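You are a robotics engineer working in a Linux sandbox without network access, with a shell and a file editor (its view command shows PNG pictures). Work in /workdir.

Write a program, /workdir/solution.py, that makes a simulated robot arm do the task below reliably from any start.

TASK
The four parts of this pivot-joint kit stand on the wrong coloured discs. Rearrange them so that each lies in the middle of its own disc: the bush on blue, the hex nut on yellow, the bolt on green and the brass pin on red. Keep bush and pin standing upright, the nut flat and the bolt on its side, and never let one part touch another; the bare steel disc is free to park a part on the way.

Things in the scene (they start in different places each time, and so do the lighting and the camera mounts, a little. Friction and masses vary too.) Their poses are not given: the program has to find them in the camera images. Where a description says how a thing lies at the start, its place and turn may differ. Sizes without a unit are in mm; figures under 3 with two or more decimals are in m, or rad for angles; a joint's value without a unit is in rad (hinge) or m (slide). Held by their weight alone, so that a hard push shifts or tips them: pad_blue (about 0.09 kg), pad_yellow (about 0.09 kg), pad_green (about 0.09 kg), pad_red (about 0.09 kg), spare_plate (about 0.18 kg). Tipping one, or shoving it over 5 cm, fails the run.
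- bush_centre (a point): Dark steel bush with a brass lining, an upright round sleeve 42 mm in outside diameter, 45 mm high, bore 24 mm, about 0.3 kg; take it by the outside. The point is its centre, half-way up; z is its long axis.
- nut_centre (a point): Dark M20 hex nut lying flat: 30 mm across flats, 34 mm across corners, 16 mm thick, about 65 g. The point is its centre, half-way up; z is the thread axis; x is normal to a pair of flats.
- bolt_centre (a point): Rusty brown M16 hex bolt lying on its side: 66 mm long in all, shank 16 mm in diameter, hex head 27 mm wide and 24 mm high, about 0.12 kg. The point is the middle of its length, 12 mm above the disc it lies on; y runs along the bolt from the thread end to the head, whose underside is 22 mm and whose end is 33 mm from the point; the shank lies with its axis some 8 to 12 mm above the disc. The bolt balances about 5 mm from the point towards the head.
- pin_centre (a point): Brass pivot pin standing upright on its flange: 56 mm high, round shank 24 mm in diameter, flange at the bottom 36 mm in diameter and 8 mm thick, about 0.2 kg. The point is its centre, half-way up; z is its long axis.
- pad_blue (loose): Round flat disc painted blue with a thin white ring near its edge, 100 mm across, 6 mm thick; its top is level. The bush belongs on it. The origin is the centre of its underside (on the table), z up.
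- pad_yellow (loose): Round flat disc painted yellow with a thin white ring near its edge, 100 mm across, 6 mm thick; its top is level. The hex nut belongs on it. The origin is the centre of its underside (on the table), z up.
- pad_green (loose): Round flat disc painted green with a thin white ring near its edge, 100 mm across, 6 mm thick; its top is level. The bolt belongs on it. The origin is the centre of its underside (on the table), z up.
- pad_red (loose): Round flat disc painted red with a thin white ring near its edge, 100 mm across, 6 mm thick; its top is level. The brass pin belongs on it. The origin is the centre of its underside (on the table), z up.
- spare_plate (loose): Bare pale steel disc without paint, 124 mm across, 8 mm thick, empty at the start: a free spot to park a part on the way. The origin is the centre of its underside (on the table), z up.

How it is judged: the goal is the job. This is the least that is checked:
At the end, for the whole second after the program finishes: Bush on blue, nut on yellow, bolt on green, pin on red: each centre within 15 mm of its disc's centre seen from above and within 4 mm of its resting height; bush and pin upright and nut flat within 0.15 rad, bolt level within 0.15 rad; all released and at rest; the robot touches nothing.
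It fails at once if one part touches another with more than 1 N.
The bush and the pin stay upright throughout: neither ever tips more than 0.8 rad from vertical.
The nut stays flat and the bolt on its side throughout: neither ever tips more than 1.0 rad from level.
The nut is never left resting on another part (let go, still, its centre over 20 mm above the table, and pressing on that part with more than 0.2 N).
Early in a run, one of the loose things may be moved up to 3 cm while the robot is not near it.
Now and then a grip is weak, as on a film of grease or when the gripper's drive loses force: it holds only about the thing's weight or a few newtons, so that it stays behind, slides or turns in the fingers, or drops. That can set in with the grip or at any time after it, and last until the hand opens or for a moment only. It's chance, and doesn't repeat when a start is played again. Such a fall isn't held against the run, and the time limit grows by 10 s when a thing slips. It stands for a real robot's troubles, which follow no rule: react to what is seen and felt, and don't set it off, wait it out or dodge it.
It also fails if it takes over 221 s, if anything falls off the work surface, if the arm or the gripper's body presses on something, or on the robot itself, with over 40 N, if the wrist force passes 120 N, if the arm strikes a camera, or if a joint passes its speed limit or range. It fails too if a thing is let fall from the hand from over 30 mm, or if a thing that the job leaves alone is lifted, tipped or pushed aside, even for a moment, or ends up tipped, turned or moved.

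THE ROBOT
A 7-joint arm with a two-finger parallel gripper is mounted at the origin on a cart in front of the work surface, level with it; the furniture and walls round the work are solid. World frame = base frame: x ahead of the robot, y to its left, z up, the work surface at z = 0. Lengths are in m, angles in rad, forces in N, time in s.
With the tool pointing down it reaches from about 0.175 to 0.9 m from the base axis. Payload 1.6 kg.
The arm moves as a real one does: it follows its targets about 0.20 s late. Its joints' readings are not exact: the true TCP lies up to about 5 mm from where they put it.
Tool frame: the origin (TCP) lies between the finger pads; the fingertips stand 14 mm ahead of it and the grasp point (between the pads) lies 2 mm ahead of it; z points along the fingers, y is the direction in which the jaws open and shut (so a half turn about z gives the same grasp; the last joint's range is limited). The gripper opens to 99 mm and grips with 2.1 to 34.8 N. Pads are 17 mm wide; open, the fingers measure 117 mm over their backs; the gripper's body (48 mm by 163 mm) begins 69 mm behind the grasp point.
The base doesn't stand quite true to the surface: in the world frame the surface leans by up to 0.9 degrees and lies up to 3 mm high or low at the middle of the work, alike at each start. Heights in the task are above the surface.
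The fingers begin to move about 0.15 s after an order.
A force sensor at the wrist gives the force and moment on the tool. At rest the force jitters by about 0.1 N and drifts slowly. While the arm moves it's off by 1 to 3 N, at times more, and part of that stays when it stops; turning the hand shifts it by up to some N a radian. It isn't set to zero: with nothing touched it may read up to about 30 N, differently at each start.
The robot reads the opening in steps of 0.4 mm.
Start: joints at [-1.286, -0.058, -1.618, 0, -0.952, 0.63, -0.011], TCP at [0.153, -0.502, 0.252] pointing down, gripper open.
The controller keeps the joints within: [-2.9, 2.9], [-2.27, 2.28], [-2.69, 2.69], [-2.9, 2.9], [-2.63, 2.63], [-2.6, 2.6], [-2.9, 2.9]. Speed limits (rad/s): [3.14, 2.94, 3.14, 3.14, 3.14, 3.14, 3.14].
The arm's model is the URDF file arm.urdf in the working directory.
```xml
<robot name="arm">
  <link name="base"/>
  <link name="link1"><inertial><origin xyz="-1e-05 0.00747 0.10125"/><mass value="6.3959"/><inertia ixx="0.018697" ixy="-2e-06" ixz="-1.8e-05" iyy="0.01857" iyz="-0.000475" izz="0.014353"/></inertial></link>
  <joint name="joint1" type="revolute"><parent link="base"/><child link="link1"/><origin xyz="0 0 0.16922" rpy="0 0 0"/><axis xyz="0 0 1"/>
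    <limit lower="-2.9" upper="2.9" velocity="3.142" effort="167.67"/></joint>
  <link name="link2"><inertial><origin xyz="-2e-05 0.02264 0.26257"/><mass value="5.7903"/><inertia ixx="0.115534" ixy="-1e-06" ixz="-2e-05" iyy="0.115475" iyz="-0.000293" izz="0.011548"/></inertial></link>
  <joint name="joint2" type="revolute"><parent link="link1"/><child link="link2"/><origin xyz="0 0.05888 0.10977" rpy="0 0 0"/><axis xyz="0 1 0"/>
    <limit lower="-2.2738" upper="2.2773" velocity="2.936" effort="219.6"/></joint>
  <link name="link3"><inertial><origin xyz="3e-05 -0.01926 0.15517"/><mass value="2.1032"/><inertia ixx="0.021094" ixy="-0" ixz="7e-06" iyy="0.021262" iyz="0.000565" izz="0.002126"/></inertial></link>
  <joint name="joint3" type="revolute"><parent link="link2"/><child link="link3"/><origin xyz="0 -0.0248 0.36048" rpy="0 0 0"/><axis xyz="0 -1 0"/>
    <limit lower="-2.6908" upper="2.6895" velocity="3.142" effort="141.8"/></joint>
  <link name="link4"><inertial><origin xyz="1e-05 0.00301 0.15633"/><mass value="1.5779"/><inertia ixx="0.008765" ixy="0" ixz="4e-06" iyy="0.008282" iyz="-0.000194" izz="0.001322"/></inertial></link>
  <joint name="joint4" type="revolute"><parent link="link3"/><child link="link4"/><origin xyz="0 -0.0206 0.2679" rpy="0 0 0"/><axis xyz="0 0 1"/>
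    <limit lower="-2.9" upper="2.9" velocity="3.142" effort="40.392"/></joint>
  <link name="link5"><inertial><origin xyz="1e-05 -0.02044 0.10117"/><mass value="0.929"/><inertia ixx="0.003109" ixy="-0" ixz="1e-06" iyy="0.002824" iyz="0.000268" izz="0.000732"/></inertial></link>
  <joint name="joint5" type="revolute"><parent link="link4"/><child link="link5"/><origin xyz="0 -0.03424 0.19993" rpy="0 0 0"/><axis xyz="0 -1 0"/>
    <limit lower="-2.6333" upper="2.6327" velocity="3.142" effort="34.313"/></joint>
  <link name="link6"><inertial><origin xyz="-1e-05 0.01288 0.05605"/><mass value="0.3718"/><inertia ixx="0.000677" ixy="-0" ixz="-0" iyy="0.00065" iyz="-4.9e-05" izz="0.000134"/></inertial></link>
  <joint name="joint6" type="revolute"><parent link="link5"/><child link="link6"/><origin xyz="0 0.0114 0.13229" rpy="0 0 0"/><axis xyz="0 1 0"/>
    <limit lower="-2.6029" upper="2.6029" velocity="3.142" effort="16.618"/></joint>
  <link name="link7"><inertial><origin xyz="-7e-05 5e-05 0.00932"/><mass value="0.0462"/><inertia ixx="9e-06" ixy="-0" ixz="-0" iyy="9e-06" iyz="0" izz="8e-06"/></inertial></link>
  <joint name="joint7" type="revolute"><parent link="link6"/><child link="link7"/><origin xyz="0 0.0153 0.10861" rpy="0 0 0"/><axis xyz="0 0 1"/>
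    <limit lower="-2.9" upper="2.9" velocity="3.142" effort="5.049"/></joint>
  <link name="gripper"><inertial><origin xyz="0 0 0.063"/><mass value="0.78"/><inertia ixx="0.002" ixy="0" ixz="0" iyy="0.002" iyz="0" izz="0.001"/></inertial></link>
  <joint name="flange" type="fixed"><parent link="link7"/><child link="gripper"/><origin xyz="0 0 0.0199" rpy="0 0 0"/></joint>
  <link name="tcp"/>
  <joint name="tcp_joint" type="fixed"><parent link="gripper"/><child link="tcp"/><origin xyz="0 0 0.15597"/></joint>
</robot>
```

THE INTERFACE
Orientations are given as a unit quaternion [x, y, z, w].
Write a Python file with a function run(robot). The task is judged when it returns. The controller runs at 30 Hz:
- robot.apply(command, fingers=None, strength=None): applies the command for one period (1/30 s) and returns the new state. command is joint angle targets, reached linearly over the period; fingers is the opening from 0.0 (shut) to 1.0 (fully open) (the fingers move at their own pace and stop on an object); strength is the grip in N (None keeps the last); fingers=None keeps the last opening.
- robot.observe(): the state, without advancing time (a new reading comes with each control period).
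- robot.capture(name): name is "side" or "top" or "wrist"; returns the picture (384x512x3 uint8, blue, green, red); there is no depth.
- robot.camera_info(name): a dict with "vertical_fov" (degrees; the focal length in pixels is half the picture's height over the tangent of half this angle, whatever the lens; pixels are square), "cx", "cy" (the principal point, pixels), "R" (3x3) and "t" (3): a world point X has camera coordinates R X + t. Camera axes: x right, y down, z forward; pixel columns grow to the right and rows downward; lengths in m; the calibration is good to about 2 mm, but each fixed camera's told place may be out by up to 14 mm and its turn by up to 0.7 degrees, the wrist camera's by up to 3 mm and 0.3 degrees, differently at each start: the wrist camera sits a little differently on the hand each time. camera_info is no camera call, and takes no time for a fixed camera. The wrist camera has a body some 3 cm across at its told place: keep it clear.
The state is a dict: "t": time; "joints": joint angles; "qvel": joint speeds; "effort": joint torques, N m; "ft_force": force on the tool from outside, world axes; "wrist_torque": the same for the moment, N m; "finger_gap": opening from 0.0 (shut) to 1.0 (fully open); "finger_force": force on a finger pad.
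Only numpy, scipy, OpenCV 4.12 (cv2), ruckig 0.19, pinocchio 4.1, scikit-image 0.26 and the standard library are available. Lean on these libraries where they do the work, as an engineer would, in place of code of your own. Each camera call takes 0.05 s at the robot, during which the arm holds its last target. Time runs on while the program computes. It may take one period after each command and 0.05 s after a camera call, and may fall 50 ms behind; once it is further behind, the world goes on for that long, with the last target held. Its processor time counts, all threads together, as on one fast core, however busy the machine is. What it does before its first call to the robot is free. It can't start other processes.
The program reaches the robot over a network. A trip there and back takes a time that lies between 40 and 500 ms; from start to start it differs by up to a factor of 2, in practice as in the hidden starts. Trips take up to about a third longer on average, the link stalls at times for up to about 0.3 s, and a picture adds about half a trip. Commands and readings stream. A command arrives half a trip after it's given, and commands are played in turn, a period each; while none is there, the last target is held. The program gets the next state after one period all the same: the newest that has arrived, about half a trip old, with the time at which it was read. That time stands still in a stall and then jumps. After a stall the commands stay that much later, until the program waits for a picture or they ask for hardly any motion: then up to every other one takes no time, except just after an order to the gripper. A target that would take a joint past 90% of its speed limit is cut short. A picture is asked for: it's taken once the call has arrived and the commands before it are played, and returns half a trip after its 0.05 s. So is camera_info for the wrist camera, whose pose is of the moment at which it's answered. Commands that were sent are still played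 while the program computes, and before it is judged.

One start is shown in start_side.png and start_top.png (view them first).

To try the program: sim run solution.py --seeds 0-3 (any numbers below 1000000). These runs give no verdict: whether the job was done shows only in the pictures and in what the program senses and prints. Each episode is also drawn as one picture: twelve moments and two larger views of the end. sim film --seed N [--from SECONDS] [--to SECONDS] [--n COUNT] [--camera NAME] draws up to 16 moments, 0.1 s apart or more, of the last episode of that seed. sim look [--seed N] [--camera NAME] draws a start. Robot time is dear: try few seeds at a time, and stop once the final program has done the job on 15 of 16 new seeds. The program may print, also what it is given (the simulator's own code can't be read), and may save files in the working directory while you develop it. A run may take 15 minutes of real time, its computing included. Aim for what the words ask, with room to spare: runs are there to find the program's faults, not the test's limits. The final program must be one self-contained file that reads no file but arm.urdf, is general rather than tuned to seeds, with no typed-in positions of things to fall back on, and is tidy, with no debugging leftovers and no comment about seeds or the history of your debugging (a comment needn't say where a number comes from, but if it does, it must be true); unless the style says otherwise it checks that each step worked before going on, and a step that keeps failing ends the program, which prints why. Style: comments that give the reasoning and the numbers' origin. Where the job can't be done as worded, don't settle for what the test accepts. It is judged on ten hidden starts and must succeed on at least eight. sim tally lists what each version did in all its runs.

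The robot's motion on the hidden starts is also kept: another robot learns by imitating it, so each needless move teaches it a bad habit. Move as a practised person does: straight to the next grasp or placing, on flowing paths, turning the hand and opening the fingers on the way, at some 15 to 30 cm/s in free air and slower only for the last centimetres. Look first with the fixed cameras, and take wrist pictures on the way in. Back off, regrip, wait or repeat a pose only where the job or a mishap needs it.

View /workdir/start_side.png

View /workdir/start_top.png

```bash
cd /workdir; ls -la; cat arm.urdf | head -50; sim --help; sim run --help; sim look --help; sim film --help; nproc; python -V
```

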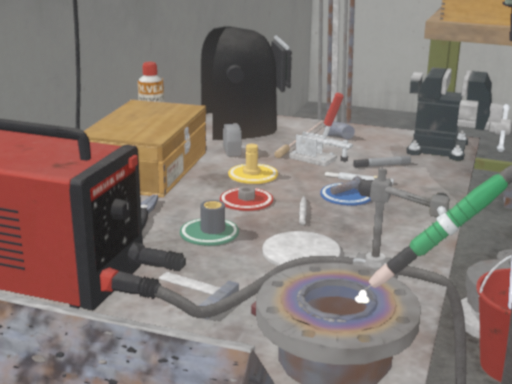

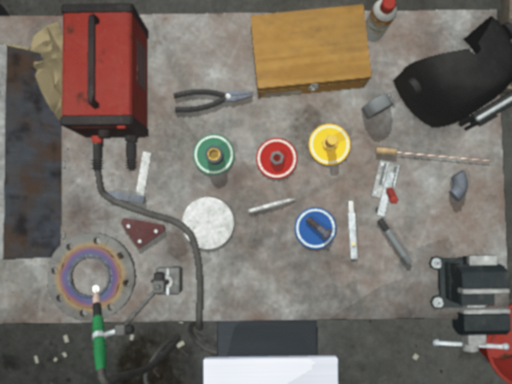

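```text
total 480
drwxr-xr-x  3 agent agent   4096 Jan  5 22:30 .
drwxr-xr-x 23 root  root    4096 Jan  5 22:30 ..
-rw-r--r--  1 agent agent   3472 Jan  1  1970 arm.urdf
drwxr-xr-x  2 agent agent   4096 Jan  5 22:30 pics
-rw-r--r--  1 agent agent 226432 Jan  1  1970 start_side.png
-rw-r--r--  1 agent agent 245693 Jan  1  1970 start_top.png
<robot name="arm">
  <link name="base"/>
  <link name="link1"><inertial><origin xyz="-1e-05 0.00747 0.10125"/><mass value="6.3959"/><inertia ixx="0.018697" ixy="-2e-06" ixz="-1.8e-05" iyy="0.01857" iyz="-0.000475" izz="0.014353"/></inertial></link>
  <joint name="joint1" type="revolute"><parent link="base"/><child link="link1"/><origin xyz="0 0 0.16922" rpy="0 0 0"/><axis xyz="0 0 1"/>
    <limit lower="-2.9" upper="2.9" velocity="3.142" effort="167.67"/></joint>
  <link name="link2"><inertial><origin xyz="-2e-05 0.02264 0.26257"/><mass value="5.7903"/><inertia ixx="0.115534" ixy="-1e-06" ixz="-2e-05" iyy="0.115475" iyz="-0.000293" izz="0.011548"/></inertial></link>
  <joint name="joint2" type="revolute"><parent link="link1"/><child link="link2"/><origin xyz="0 0.05888 0.10977" rpy="0 0 0"/><axis xyz="0 1 0"/>
    <limit lower="-2.2738" upper="2.2773" velocity="2.936" effort="219.6"/></joint>
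  <link name="link3"><inertial><origin xyz="3e-05 -0.01926 0.15517"/><mass value="2.1032"/><inertia ixx="0.021094" ixy="-0" ixz="7e-06" iyy="0.021262" iyz="0.000565" izz="0.002126"/></inertial></link>
  <joint name="joint3" type="revolute"><parent link="link2"/><child link="link3"/><origin xyz="0 -0.0248 0.36048" rpy="0 0 0"/><axis xyz="0 -1 0"/>
    <limit lower="-2.6908" upper="2.6895" velocity="3.142" effort="141.8"/></joint>
  <link name="link4"><inertial><origin xyz="1e-05 0.00301 0.15633"/><mass value="1.5779"/><inertia ixx="0.008765" ixy="0" ixz="4e-06" iyy="0.008282" iyz="-0.000194" izz="0.001322"/></inertial></link>
  <joint name="joint4" type="revolute"><parent link="link3"/><child link="link4"/><origin xyz="0 -0.0206 0.2679" rpy="0 0 0"/><axis xyz="0 0 1"/>
    <limit lower="-2.9" upper="2.9" velocity="3.142" effort="40.392"/></joint>
  <link name="link5"><inertial><origin xyz="1e-05 -0.02044 0.10117"/><mass value="0.929"/><inertia ixx="0.003109" ixy="-0" ixz="1e-06" iyy="0.002824" iyz="0.000268" izz="0.000732"/></inertial></link>
  <joint name="joint5" type="revolute"><parent link="link4"/><child link="link5"/><origin xyz="0 -0.03424 0.19993" rpy="0 0 0"/><axis xyz="0 -1 0"/>
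    <limit lower="-2.6333" upper="2.6327" velocity="3.142" effort="34.313"/></joint>
  <link name="link6"><inertial><origin xyz="-1e-05 0.01288 0.05605"/><mass value="0.3718"/><inertia ixx="0.000677" ixy="-0" ixz="-0" iyy="0.00065" iyz="-4.9e-05" izz="0.000134"/></inertial></link>
  <joint name="joint6" type="revolute"><parent link="link5"/><child link="link6"/><origin xyz="0 0.0114 0.13229" rpy="0 0 0"/><axis xyz="0 1 0"/>
    <limit lower="-2.6029" upper="2.6029" velocity="3.142" effort="16.618"/></joint>
  <link name="link7"><inertial><origin xyz="-7e-05 5e-05 0.00932"/><mass value="0.0462"/><inertia ixx="9e-06" ixy="-0" ixz="-0" iyy="9e-06" iyz="0" izz="8e-06"/></inertial></link>
  <joint name="joint7" type="revolute"><parent link="link6"/><child link="link7"/><origin xyz="0 0.0153 0.10861" rpy="0 0 0"/><axis xyz="0 0 1"/>
    <limit lower="-2.9" upper="2.9" velocity="3.142" effort="5.049"/></joint>
  <link name="gripper"><inertial><origin xyz="0 0 0.063"/><mass value="0.78"/><inertia ixx="0.002" ixy="0" ixz="0" iyy="0.002" iyz="0" izz="0.001"/></inertial></link>
  <joint name="flange" type="fixed"><parent link="link7"/><child link="gripper"/><origin xyz="0 0 0.0199" rpy="0 0 0"/></joint>
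  <link name="tcp"/>
  <joint name="tcp_joint" type="fixed"><parent link="gripper"/><child link="tcp"/><origin xyz="0 0 0.15597"/></joint>
</robot>usage: sim [-h] {run,look,film,tally} ...

positional arguments:
  {run,look,film,tally}

options:
  -h, --help            show this help message and exit
usage: sim run [-h] [--seeds SEEDS] [--film] program

positional arguments:
  program

options:
  -h, --help     show this help message and exit
  --seeds SEEDS
  --film
usage: sim look [-h] [--seed SEED] [--camera CAMERA]

options:
  -h, --help       show this help message and exit
  --seed SEED
  --camera CAMERA
usage: sim film [-h] [--seed SEED] [--from START] [--to STOP] [--n N]
                [--camera CAMERA]

options:
  -h, --help       show this help message and exit
  --seed SEED
  --from START
  --to STOP
  --n N
  --camera CAMERA
4
Python 3.13.15
```

```bash
cd /workdir; for s in 0 1 2 3 4 5 6 7; do sim look --seed $s --camera top; done; sim look --seed 1;  sim look --seed 1 --camera wrist; ls pics; sim tally
```

```text
picture: /workdir/pics/look_1.png
picture: /workdir/pics/look_2.png
picture: /workdir/pics/look_3.png
picture: /workdir/pics/look_4.png
picture: /workdir/pics/look_5.png
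picture: /workdir/pics/look_6.png
picture: /workdir/pics/look_7.png
picture: /workdir/pics/look_8.png
picture: /workdir/pics/look_9.png
picture: /workdir/pics/look_10.png
look_1.png
look_10.png
look_2.png
look_3.png
look_4.png
look_5.png
look_6.png
look_7.png
look_8.png
look_9.png
no runs yet
```

```bash
cd /workdir; python -c "
import cv2,numpy as np
I=[cv2.imread(f'pics/look_{i}.png') for i in range(1,11)]
print([i.shape for i in I])
cv2.imwrite('m.png',np.vstack([np.hstack(I[0:3]),np.hstack(I[3:6]),np.hstack([I[6],I[7],I[9]])]))
"
```

View /workdir/m.png

View /workdir/pics/look_9.png

```text
[(384, 512, 3), (384, 512, 3), (384, 512, 3), (384, 512, 3), (384, 512, 3), (384, 512, 3), (384, 512, 3), (384, 512, 3), (384, 512, 3), (384, 512, 3)]
```

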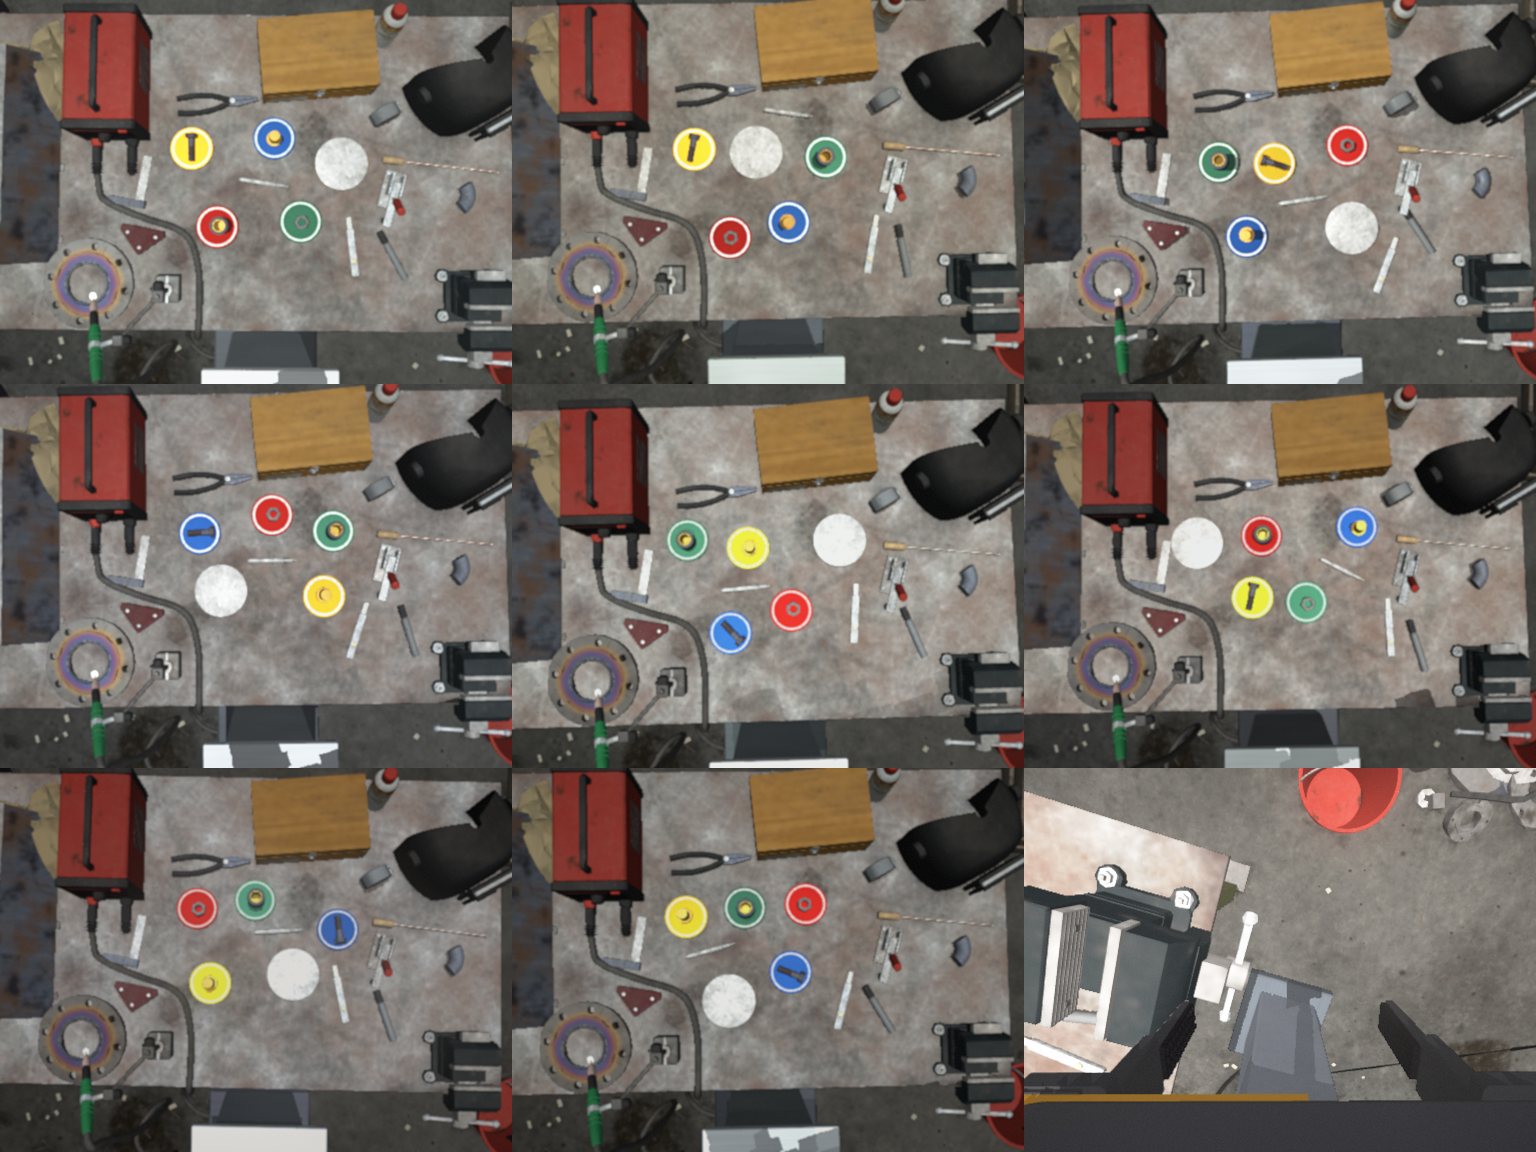

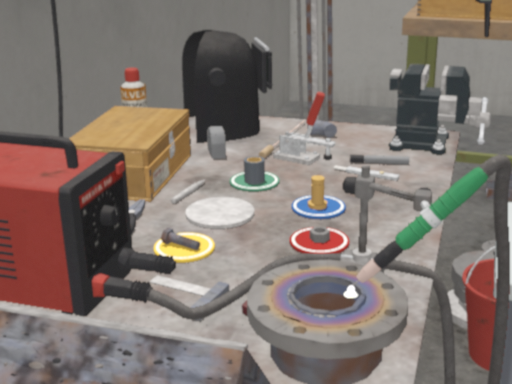

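```bash
cd /workdir; mkdir -p d; cat > probe.py <<'E'
import numpy as np, cv2, pickle, time, pinocchio as pin
np.set_printoptions(precision=4,suppress=True)
def run(robot):
    m=pin.buildModelFromUrdf('arm.urdf'); d=m.createData(); f=m.getFrameId('tcp')
    s=robot.observe(); print(s)
    q=np.array(s['joints']); pin.framesForwardKinematics(m,d,q); T=d.oMf[f].homogeneous; print(T)
    out={}
    for n in ['top','side','wrist']:
        im=robot.capture(n); print('cap',robot.observe()['t']); ci=robot.camera_info(n); print('info',robot.observe()['t'])
        R=np.array(ci['R']);t=np.array(ci['t']); print(n,ci,-R.T@t)
        out[n]=(im,ci)
    C=np.eye(4);C[:3,:3]=R.T;C[:3,3]=-R.T@t
    print(np.linalg.inv(T)@C)
    pickle.dump(out,open('d/probe.pkl','wb'))
    for i in range(45):
        qq=q.copy(); qq[0]+=0.1*min(1,i/15)
        s=robot.apply(qq,fingers=0.5); print(i,round(s['t'],3),np.array(s['joints'])[0]-q[0],s['finger_gap'],np.array(s['ft_force']))
E
sim run probe.py --seeds 0
```

```text
seed 0: ran (4.98 s)
  peaks (forces smoothed over 0.04 s; joint_speed as a share of its limit): {'wrist_N': 0.43, 'joint_speed': 0.06}
  printed:
    {'t': 0.0, 'joints': array([-1.2863, -0.0576, -1.6177,  0.0001, -0.952 ,  0.6298, -0.0113]), 'qvel': array([-0.0035, -0.0015, -0.0025,  0.0002,  0.0021,  0.006 ,  0.0007]), 'effort': array([ -0.13  , -20.5377,  22.3552,  -0.5791,   1.4856,   0.0003,
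             0.0158]), 'ft_force': array([ 2.8657,  5.5441, -9.2887]), 'wrist_torque': array([ 0.1882, -0.1893, -0.0569]), 'finger_force': 0.0, 'finger_gap': 0.9991525423728813}
    [[-0.2915  0.9566 -0.      0.153 ]
     [ 0.9566  0.2915  0.0003 -0.5021]
     [ 0.0003  0.0001 -1.      0.2525]
     [ 0.      0.      0.      1.    ]]
    cap 0.4083
    info 0.4083
    top {'vertical_fov': 36.68179504892107, 'cx': 257.2675364426771, 'cy': 186.30624090496272, 'R': array([[-0.003 , -1.    , -0.0011],
           [-0.998 ,  0.0031, -0.0628],
           [ 0.0628,  0.0009, -0.998 ]]), 't': array([0.0351, 0.5814, 1.3325])} [0.4968 0.0321 1.3664]
    cap 0.9583
    info 0.9583
    side {'vertical_fov': 28.81323887334543, 'cx': 265.7688396003528, 'cy': 188.02062874566366, 'R': array([[-0.9537, -0.3003, -0.0152],
           [-0.0959,  0.3518, -0.9312],
           [ 0.285 , -0.8866, -0.3643]]), 't': array([0.5341, 0.0883, 1.1944])} [0.1774 1.1883 0.5255]
    cap 1.5
    info 1.8417
    wrist {'vertical_fov': 64.70559937894271, 'cx': 256.23839305358337, 'cy': 187.82196962712686, 'R': array([[-0.9567, -0.2911,  0.0005],
           [-0.2794,  0.9187,  0.2793],
           [-0.0818,  0.2671, -0.9602]]), 't': array([0.0056, 0.4678, 0.5411])} [ 0.1803 -0.5726  0.3889]
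    [[ 0.0004  0.9603  0.279  -0.0754]
     [-1.      0.0006 -0.0004  0.0055]
     [-0.0006 -0.279   0.9603 -0.1364]
     [ 0.      0.      0.      1.    ]]
    0 1.883 3.3936471037776528e-06 0.9991525423728813 [ 3.0276  5.527  -9.2419]
    1 1.917 -9.689223119391244e-07 0.9991525423728813 [ 2.925   5.4501 -9.2456]
    2 1.942 2.7678516887341686e-06 0.9991525423728813 [ 2.9549  5.6476 -9.4103]
    3 1.983 1.58368460523306e-06 0.9991525423728813 [ 2.9468  5.3749 -9.4082]
    4 2.008 1.8243453649979813e-06 0.9991525423728813 [ 2.9642  5.5861 -9.193 ]
    5 2.042 -3.8302877232165855e-06 0.9991525423728813 [ 2.8     5.4386 -9.3548]
    6 2.083 2.5345480829663813e-06 0.9991525423728813 [ 2.8601  5.3459 -9.1636]
    7 2.1 -1.700978221608196e-06 0.9991525423728813 [ 2.9219  5.4889 -9.3084]
    8 2.15 1.6045608415282686e-06 0.9991525423728813 [ 2.8963  5.6269 -9.5002]
    9 2.183 4.350283202780858e-06 0.9991525423728813 [ 2.7656  5.743  -9.1875]
    10 2.208 5.883452676824774e-06 0.9991525423728813 [ 2.6015  5.6601 -9.2861]
    11 2.25 6.245503554547227e-06 0.9991525423728813 [ 2.7429  5.7019 -9.457 ]
    12 2.283 3.9749751048479e-06 0.9991525423728813 [ 2.7828  5.36   -9.3421]
    13 2.317 9.433906126421476e-05 0.9991525423728813 [ 2.5711  5.7447 -9.1059]
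    14 2.35 0.0008335504409577865 0.9951876513317193 [ 2.5245  5.4001 -9.3135]
    15 2.383 0.00265511576470967 0.9555387409200969 [ 1.9992  4.9289 -9.8274]
    16 2.417 0.0056668101228496415 0.8921004842615012 [ 2.5366  5.6146 -9.5568]
    17 2.433 0.007596637036457743 0.8524515738498789 [  2.6963   5.6153 -10.2429]
    18 2.483 0.014753571308991686 0.7295399515738499 [ 1.8961  5.2634 -9.4631]
    19 2.517 0.020369724334461825 0.6383474576271186 [ 1.6994  5.1032 -9.7842]
    20 2.55 0.026427148207186946 0.5709443099273608 [ 2.2183  5.5578 -9.3845]
    21 2.583 0.032763955712419524 0.5352602905569008 [ 2.0932  5.4649 -9.0485]
    22 2.617 0.03915276661716982 0.5154358353510896 [ 2.4848  5.3328 -9.6567]
    23 2.65 0.04532393425381698 0.5075060532687652 [ 3.0696  5.5757 -9.0899]
    24 2.683 0.05136719864161221 0.5035411622276029 [  2.2602   5.8131 -10.08  ]
    25 2.7 0.05439418093616166 0.5035411622276029 [  2.2699   6.5488 -10.1998]
    26 2.733 0.06047002815949698 0.49957627118644066 [  3.0665   6.5557 -10.8071]
    27 2.783 0.06979189652912288 0.49957627118644066 [  3.7415   5.7587 -10.9794]
    28 2.817 0.0761161361920426 0.49957627118644066 [ 2.6752  5.9855 -9.5953]
    29 2.85 0.08214379320588927 0.49957627118644066 [ 2.8716  4.8404 -8.6338]
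    30 2.883 0.08730589025531033 0.49957627118644066 [ 2.6539  4.7837 -9.1271]
    31 2.908 0.09042429634465243 0.49957627118644066 [ 2.9956  5.284  -9.5312]
    32 2.942 0.09359038121397112 0.49957627118644066 [ 3.2736  6.3852 -9.5752]
    33 2.967 0.09530706947399636 0.49957627118644066 [ 2.6767  6.0974 -8.5942]
    34 3.017 0.09745479337491725 0.49957627118644066 [ 1.8653  4.8085 -8.6831]
    35 3.05 0.09821765607438038 0.49957627118644066 [ 2.2025  5.4348 -9.0499]
    36 3.083 0.09866116767409672 0.49957627118644066 [ 2.4621  5.9639 -9.3137]
    37 3.117 0.09890764826398324 0.49957627118644066 [ 2.4466  5.5718 -9.5592]
    38 3.15 0.09903734412565446 0.49957627118644066 [ 2.3456  5.6921 -9.7632]
    39 3.183 0.09910516335015873 0.49957627118644066 [ 2.1655  5.6115 -9.6293]
    40 3.217 0.09915349390939587 0.49957627118644066 [ 2.2676  5.5895 -9.2493]
    41 3.25 0.09920495504224558 0.49957627118644066 [ 2.259   5.5947 -9.2894]
    42 3.283 0.09924823007160932 0.49957627118644066 [ 2.024   5.6414 -9.4042]
    43 3.317 0.09930396253725471 0.49957627118644066 [ 2.2439  5.4297 -9.5163]
    44 3.35 0.09936609034577204 0.49957627118644066 [ 2.1767  5.5748 -9.1533]
seed 0 drawn, picture: /workdir/pics/film_1_0.png
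1 run
```

```bash
cd /workdir; for i in 1 2 3 4 5 6 7 8; do cp pics/look_$i.png d/top_$((i-1)).png; done
for s in $(seq 8 31); do p=$(sim look --seed $s --camera top | awk '{print $2}'); cp $p d/top_$s.png; done
cat > t1.py <<'E'
import cv2,numpy as np,pickle
P=pickle.load(open('d/probe.pkl','rb'))
ci=P['top'][1]
def proj(ci,X):
    f=192/np.tan(np.radians(ci['vertical_fov'])/2); c=X@ci['R'].T+ci['t']
    return c[...,:2]/c[...,2:]*f+[ci['cx'],ci['cy']]
def ortho(im,ci,c,half,res,z):
    a=np.arange(-half,half+res/2,res); X=np.stack(np.broadcast_arrays(c[0]+a[:,None],c[1]+a[None,:],z),-1)
    uv=proj(ci,X).astype(np.float32); return cv2.remap(im,uv,None,cv2.INTER_LINEAR),X
HUE=dict(blue=108,yellow=27,green=75,red=0)
def discs(im,ci):
    o,X=ortho(im,ci,(0.5,0),0.45,0.0025,0.006)
    h=cv2.cvtColor(o,cv2.COLOR_BGR2HSV).astype(np.float32)
    a=np.arange(-32,33)*0.0025; r=np.hypot(a[:,None],a)
    ring=lambda a,b:((r>=a)&(r<b)).astype(np.float32)/((r>=a)&(r<b)).sum()
    out={}
    for n,H in HUE.items():
        m=((np.abs((h[...,0]-H+90)%180-90)<12)&(h[...,1]>70)&(h[...,2]>50)).astype(np.float32)
        s=cv2.filter2D(m,-1,ring(.026,.041)-ring(.054,.064))
        i=np.unravel_index(s.argmax(),s.shape); out[n]=(X[i],s[i])
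    m=o.min(2).astype(np.float32)/255
    s=cv2.filter2D(m,-1,ring(0,.06)-ring(.064,.074)); i=np.unravel_index(s.argmax(),s.shape); out['spare']=(X[i],s[i])
    s[np.linalg.norm(X-X[i],axis=-1)<0.06]=0; out['2nd']=(X[np.unravel_index(s.argmax(),s.shape)],s.max())
    return out
if __name__=='__main__':
    rows=[]
    for k in range(32):
        im=cv2.imread(f'd/top_{k}.png'); D=discs(im,ci)
        print(k,' '.join(f'{n} {p[0]:.3f},{p[1]:.3f} {s:.2f}|' for n,(p,s) in D.items()))
        rows.append(np.hstack([ortho(im,ci,D[n][0],0.06,0.001,0.006)[0][::-1,::-1] for n in HUE]))
    cv2.imwrite('m.png',np.vstack([np.hstack(rows[i:i+3]) for i in range(0,30,3)]))
E
python t1.py
```

View /workdir/m.png

View /workdir/pics/film_1_0.png

```text
0 blue 0.698,-0.005 0.93| yellow 0.675,0.190 0.89| green 0.500,-0.067 0.81| red 0.490,0.128 0.92| spare 0.638,-0.162 0.39| 2nd 0.160,0.108 0.23|
1 blue 0.500,-0.010 0.91| yellow 0.673,0.213 0.91| green 0.653,-0.100 0.84| red 0.463,0.128 0.92| spare 0.665,0.065 0.33| 2nd 0.160,-0.080 0.31|
2 blue 0.465,0.115 0.84| yellow 0.638,0.050 0.88| green 0.643,0.180 0.74| red 0.680,-0.122 0.92| spare 0.485,-0.130 0.40| 2nd 0.160,0.103 0.32|
3 blue 0.673,0.170 0.85| yellow 0.523,-0.122 0.91| green 0.678,-0.147 0.79| red 0.715,0.000 0.92| spare 0.535,0.120 0.45| 2nd 0.168,-0.085 0.31|
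4 blue 0.438,0.125 0.94| yellow 0.638,0.085 0.99| green 0.658,0.228 0.86| red 0.490,-0.017 0.99| spare 0.655,-0.132 0.39| 2nd 0.878,-0.272 0.20|
5 blue 0.685,-0.145 0.94| yellow 0.520,0.103 0.93| green 0.508,-0.025 0.83| red 0.665,0.080 0.93| spare 0.648,0.233 0.36| 2nd 0.355,0.450 0.20|
6 blue 0.640,-0.155 0.85| yellow 0.515,0.145 0.99| green 0.715,0.038 0.80| red 0.693,0.175 0.97| spare 0.535,-0.050 0.34| 2nd 0.160,0.130 0.32|
7 blue 0.543,-0.015 0.91| yellow 0.673,0.230 1.00| green 0.693,0.093 0.86| red 0.703,-0.052 1.00| spare 0.475,0.130 0.42| 2nd 0.163,-0.022 0.21|
8 blue 0.660,-0.132 0.90| yellow 0.490,-0.035 0.92| green 0.635,0.043 0.82| red 0.623,0.213 0.97| spare 0.498,0.120 0.45| 2nd 0.158,0.113 0.25|
9 blue 0.540,-0.112 0.85| yellow 0.465,0.065 0.94| green 0.643,0.190 0.81| red 0.638,0.048 0.96| spare 0.685,-0.137 0.41| 2nd 0.158,0.105 0.33|
10 blue 0.683,0.268 0.83| yellow 0.663,0.103 0.91| green 0.553,-0.105 0.73| red 0.713,-0.050 0.88| spare 0.463,0.055 0.40| 2nd 0.160,-0.072 0.27|
11 blue 0.463,0.115 0.88| yellow 0.633,0.175 0.97| green 0.615,-0.092 0.79| red 0.680,0.030 0.95| spare 0.448,-0.027 0.40| 2nd 0.870,-0.300 0.15|
12 blue 0.450,-0.072 0.84| yellow 0.703,0.065 0.94| green 0.653,0.253 0.77| red 0.480,0.145 0.94| spare 0.673,-0.097 0.40| 2nd 0.160,-0.060 0.26|
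13 blue 0.693,-0.107 0.88| yellow 0.523,0.168 0.97| green 0.638,0.023 0.86| red 0.663,0.205 0.95| spare 0.500,-0.030 0.41| 2nd 0.165,0.105 0.22|
14 blue 0.623,0.245 0.89| yellow 0.663,-0.152 0.94| green 0.445,-0.100 0.83| red 0.630,-0.012 0.95| spare 0.505,0.095 0.44| 2nd 0.160,-0.102 0.18|
15 blue 0.478,-0.082 0.98| yellow 0.650,-0.172 0.94| green 0.673,0.163 0.88| red 0.668,0.000 1.00| spare 0.463,0.063 0.36| 2nd 0.160,0.010 0.21|
16 blue 0.515,-0.067 0.93| yellow 0.693,-0.147 0.91| green 0.663,0.003 0.81| red 0.660,0.165 0.94| spare 0.483,0.103 0.43| 2nd 0.160,0.108 0.33|
17 blue 0.478,-0.082 0.92| yellow 0.645,-0.137 0.94| green 0.668,0.148 0.80| red 0.465,0.060 0.98| spare 0.650,0.025 0.33| 2nd 0.160,-0.095 0.29|
18 blue 0.638,0.020 0.85| yellow 0.648,-0.155 0.86| green 0.473,0.035 0.78| red 0.525,-0.102 0.88| spare 0.680,0.158 0.35| 2nd 0.168,0.113 0.32|
19 blue 0.625,-0.130 0.84| yellow 0.470,-0.100 0.94| green 0.670,0.035 0.76| red 0.668,0.205 0.85| spare 0.458,0.058 0.41| 2nd 0.160,-0.010 0.15|
20 blue 0.453,-0.085 0.88| yellow 0.623,0.003 0.94| green 0.658,0.130 0.81| red 0.465,0.058 0.96| spare 0.710,-0.115 0.37| 2nd 0.160,-0.077 0.29|
21 blue 0.665,0.150 0.86| yellow 0.688,0.020 0.97| green 0.505,-0.107 0.80| red 0.523,0.075 0.92| spare 0.653,-0.125 0.39| 2nd 0.155,0.138 0.19|
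22 blue 0.455,-0.140 0.84| yellow 0.673,0.020 0.94| green 0.630,-0.145 0.77| red 0.610,0.215 0.95| spare 0.528,0.093 0.43| 2nd 0.155,0.115 0.23|
23 blue 0.703,0.198 0.92| yellow 0.528,0.133 0.95| green 0.670,-0.130 0.77| red 0.690,0.023 0.94| spare 0.500,-0.007 0.38| 2nd 0.160,-0.050 0.32|
24 blue 0.680,0.030 0.94| yellow 0.548,0.063 1.00| green 0.465,-0.067 0.85| red 0.638,-0.130 0.96| spare 0.708,0.188 0.36| 2nd 0.160,0.105 0.30|
25 blue 0.658,0.025 0.84| yellow 0.468,-0.100 0.96| green 0.663,0.163 0.81| red 0.688,-0.140 0.89| spare 0.520,0.068 0.40| 2nd 0.160,0.135 0.32|
26 blue 0.480,0.163 0.86| yellow 0.548,-0.090 0.99| green 0.695,0.070 0.80| red 0.623,0.193 0.90| spare 0.695,-0.092 0.34| 2nd 0.163,0.125 0.26|
27 blue 0.690,0.250 0.89| yellow 0.548,0.145 0.90| green 0.710,-0.080 0.77| red 0.708,0.113 0.91| spare 0.475,-0.002 0.40| 2nd 0.160,-0.055 0.33|
28 blue 0.478,0.113 0.87| yellow 0.713,0.040 0.97| green 0.645,0.195 0.88| red 0.460,-0.042 0.96| spare 0.638,-0.122 0.40| 2nd 0.160,-0.075 0.28|
29 blue 0.460,-0.017 0.84| yellow 0.493,0.105 0.94| green 0.603,0.178 0.77| red 0.633,-0.142 0.94| spare 0.668,0.020 0.34| 2nd 0.878,-0.292 0.15|
30 blue 0.700,0.003 0.92| yellow 0.530,0.108 0.91| green 0.688,0.140 0.77| red 0.470,-0.060 0.92| spare 0.665,-0.140 0.39| 2nd 0.160,0.113 0.33|
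31 blue 0.673,-0.107 0.91| yellow 0.515,-0.050 0.90| green 0.488,0.110 0.83| red 0.675,0.193 0.95| spare 0.698,0.043 0.36| 2nd 0.163,-0.072 0.30|
```

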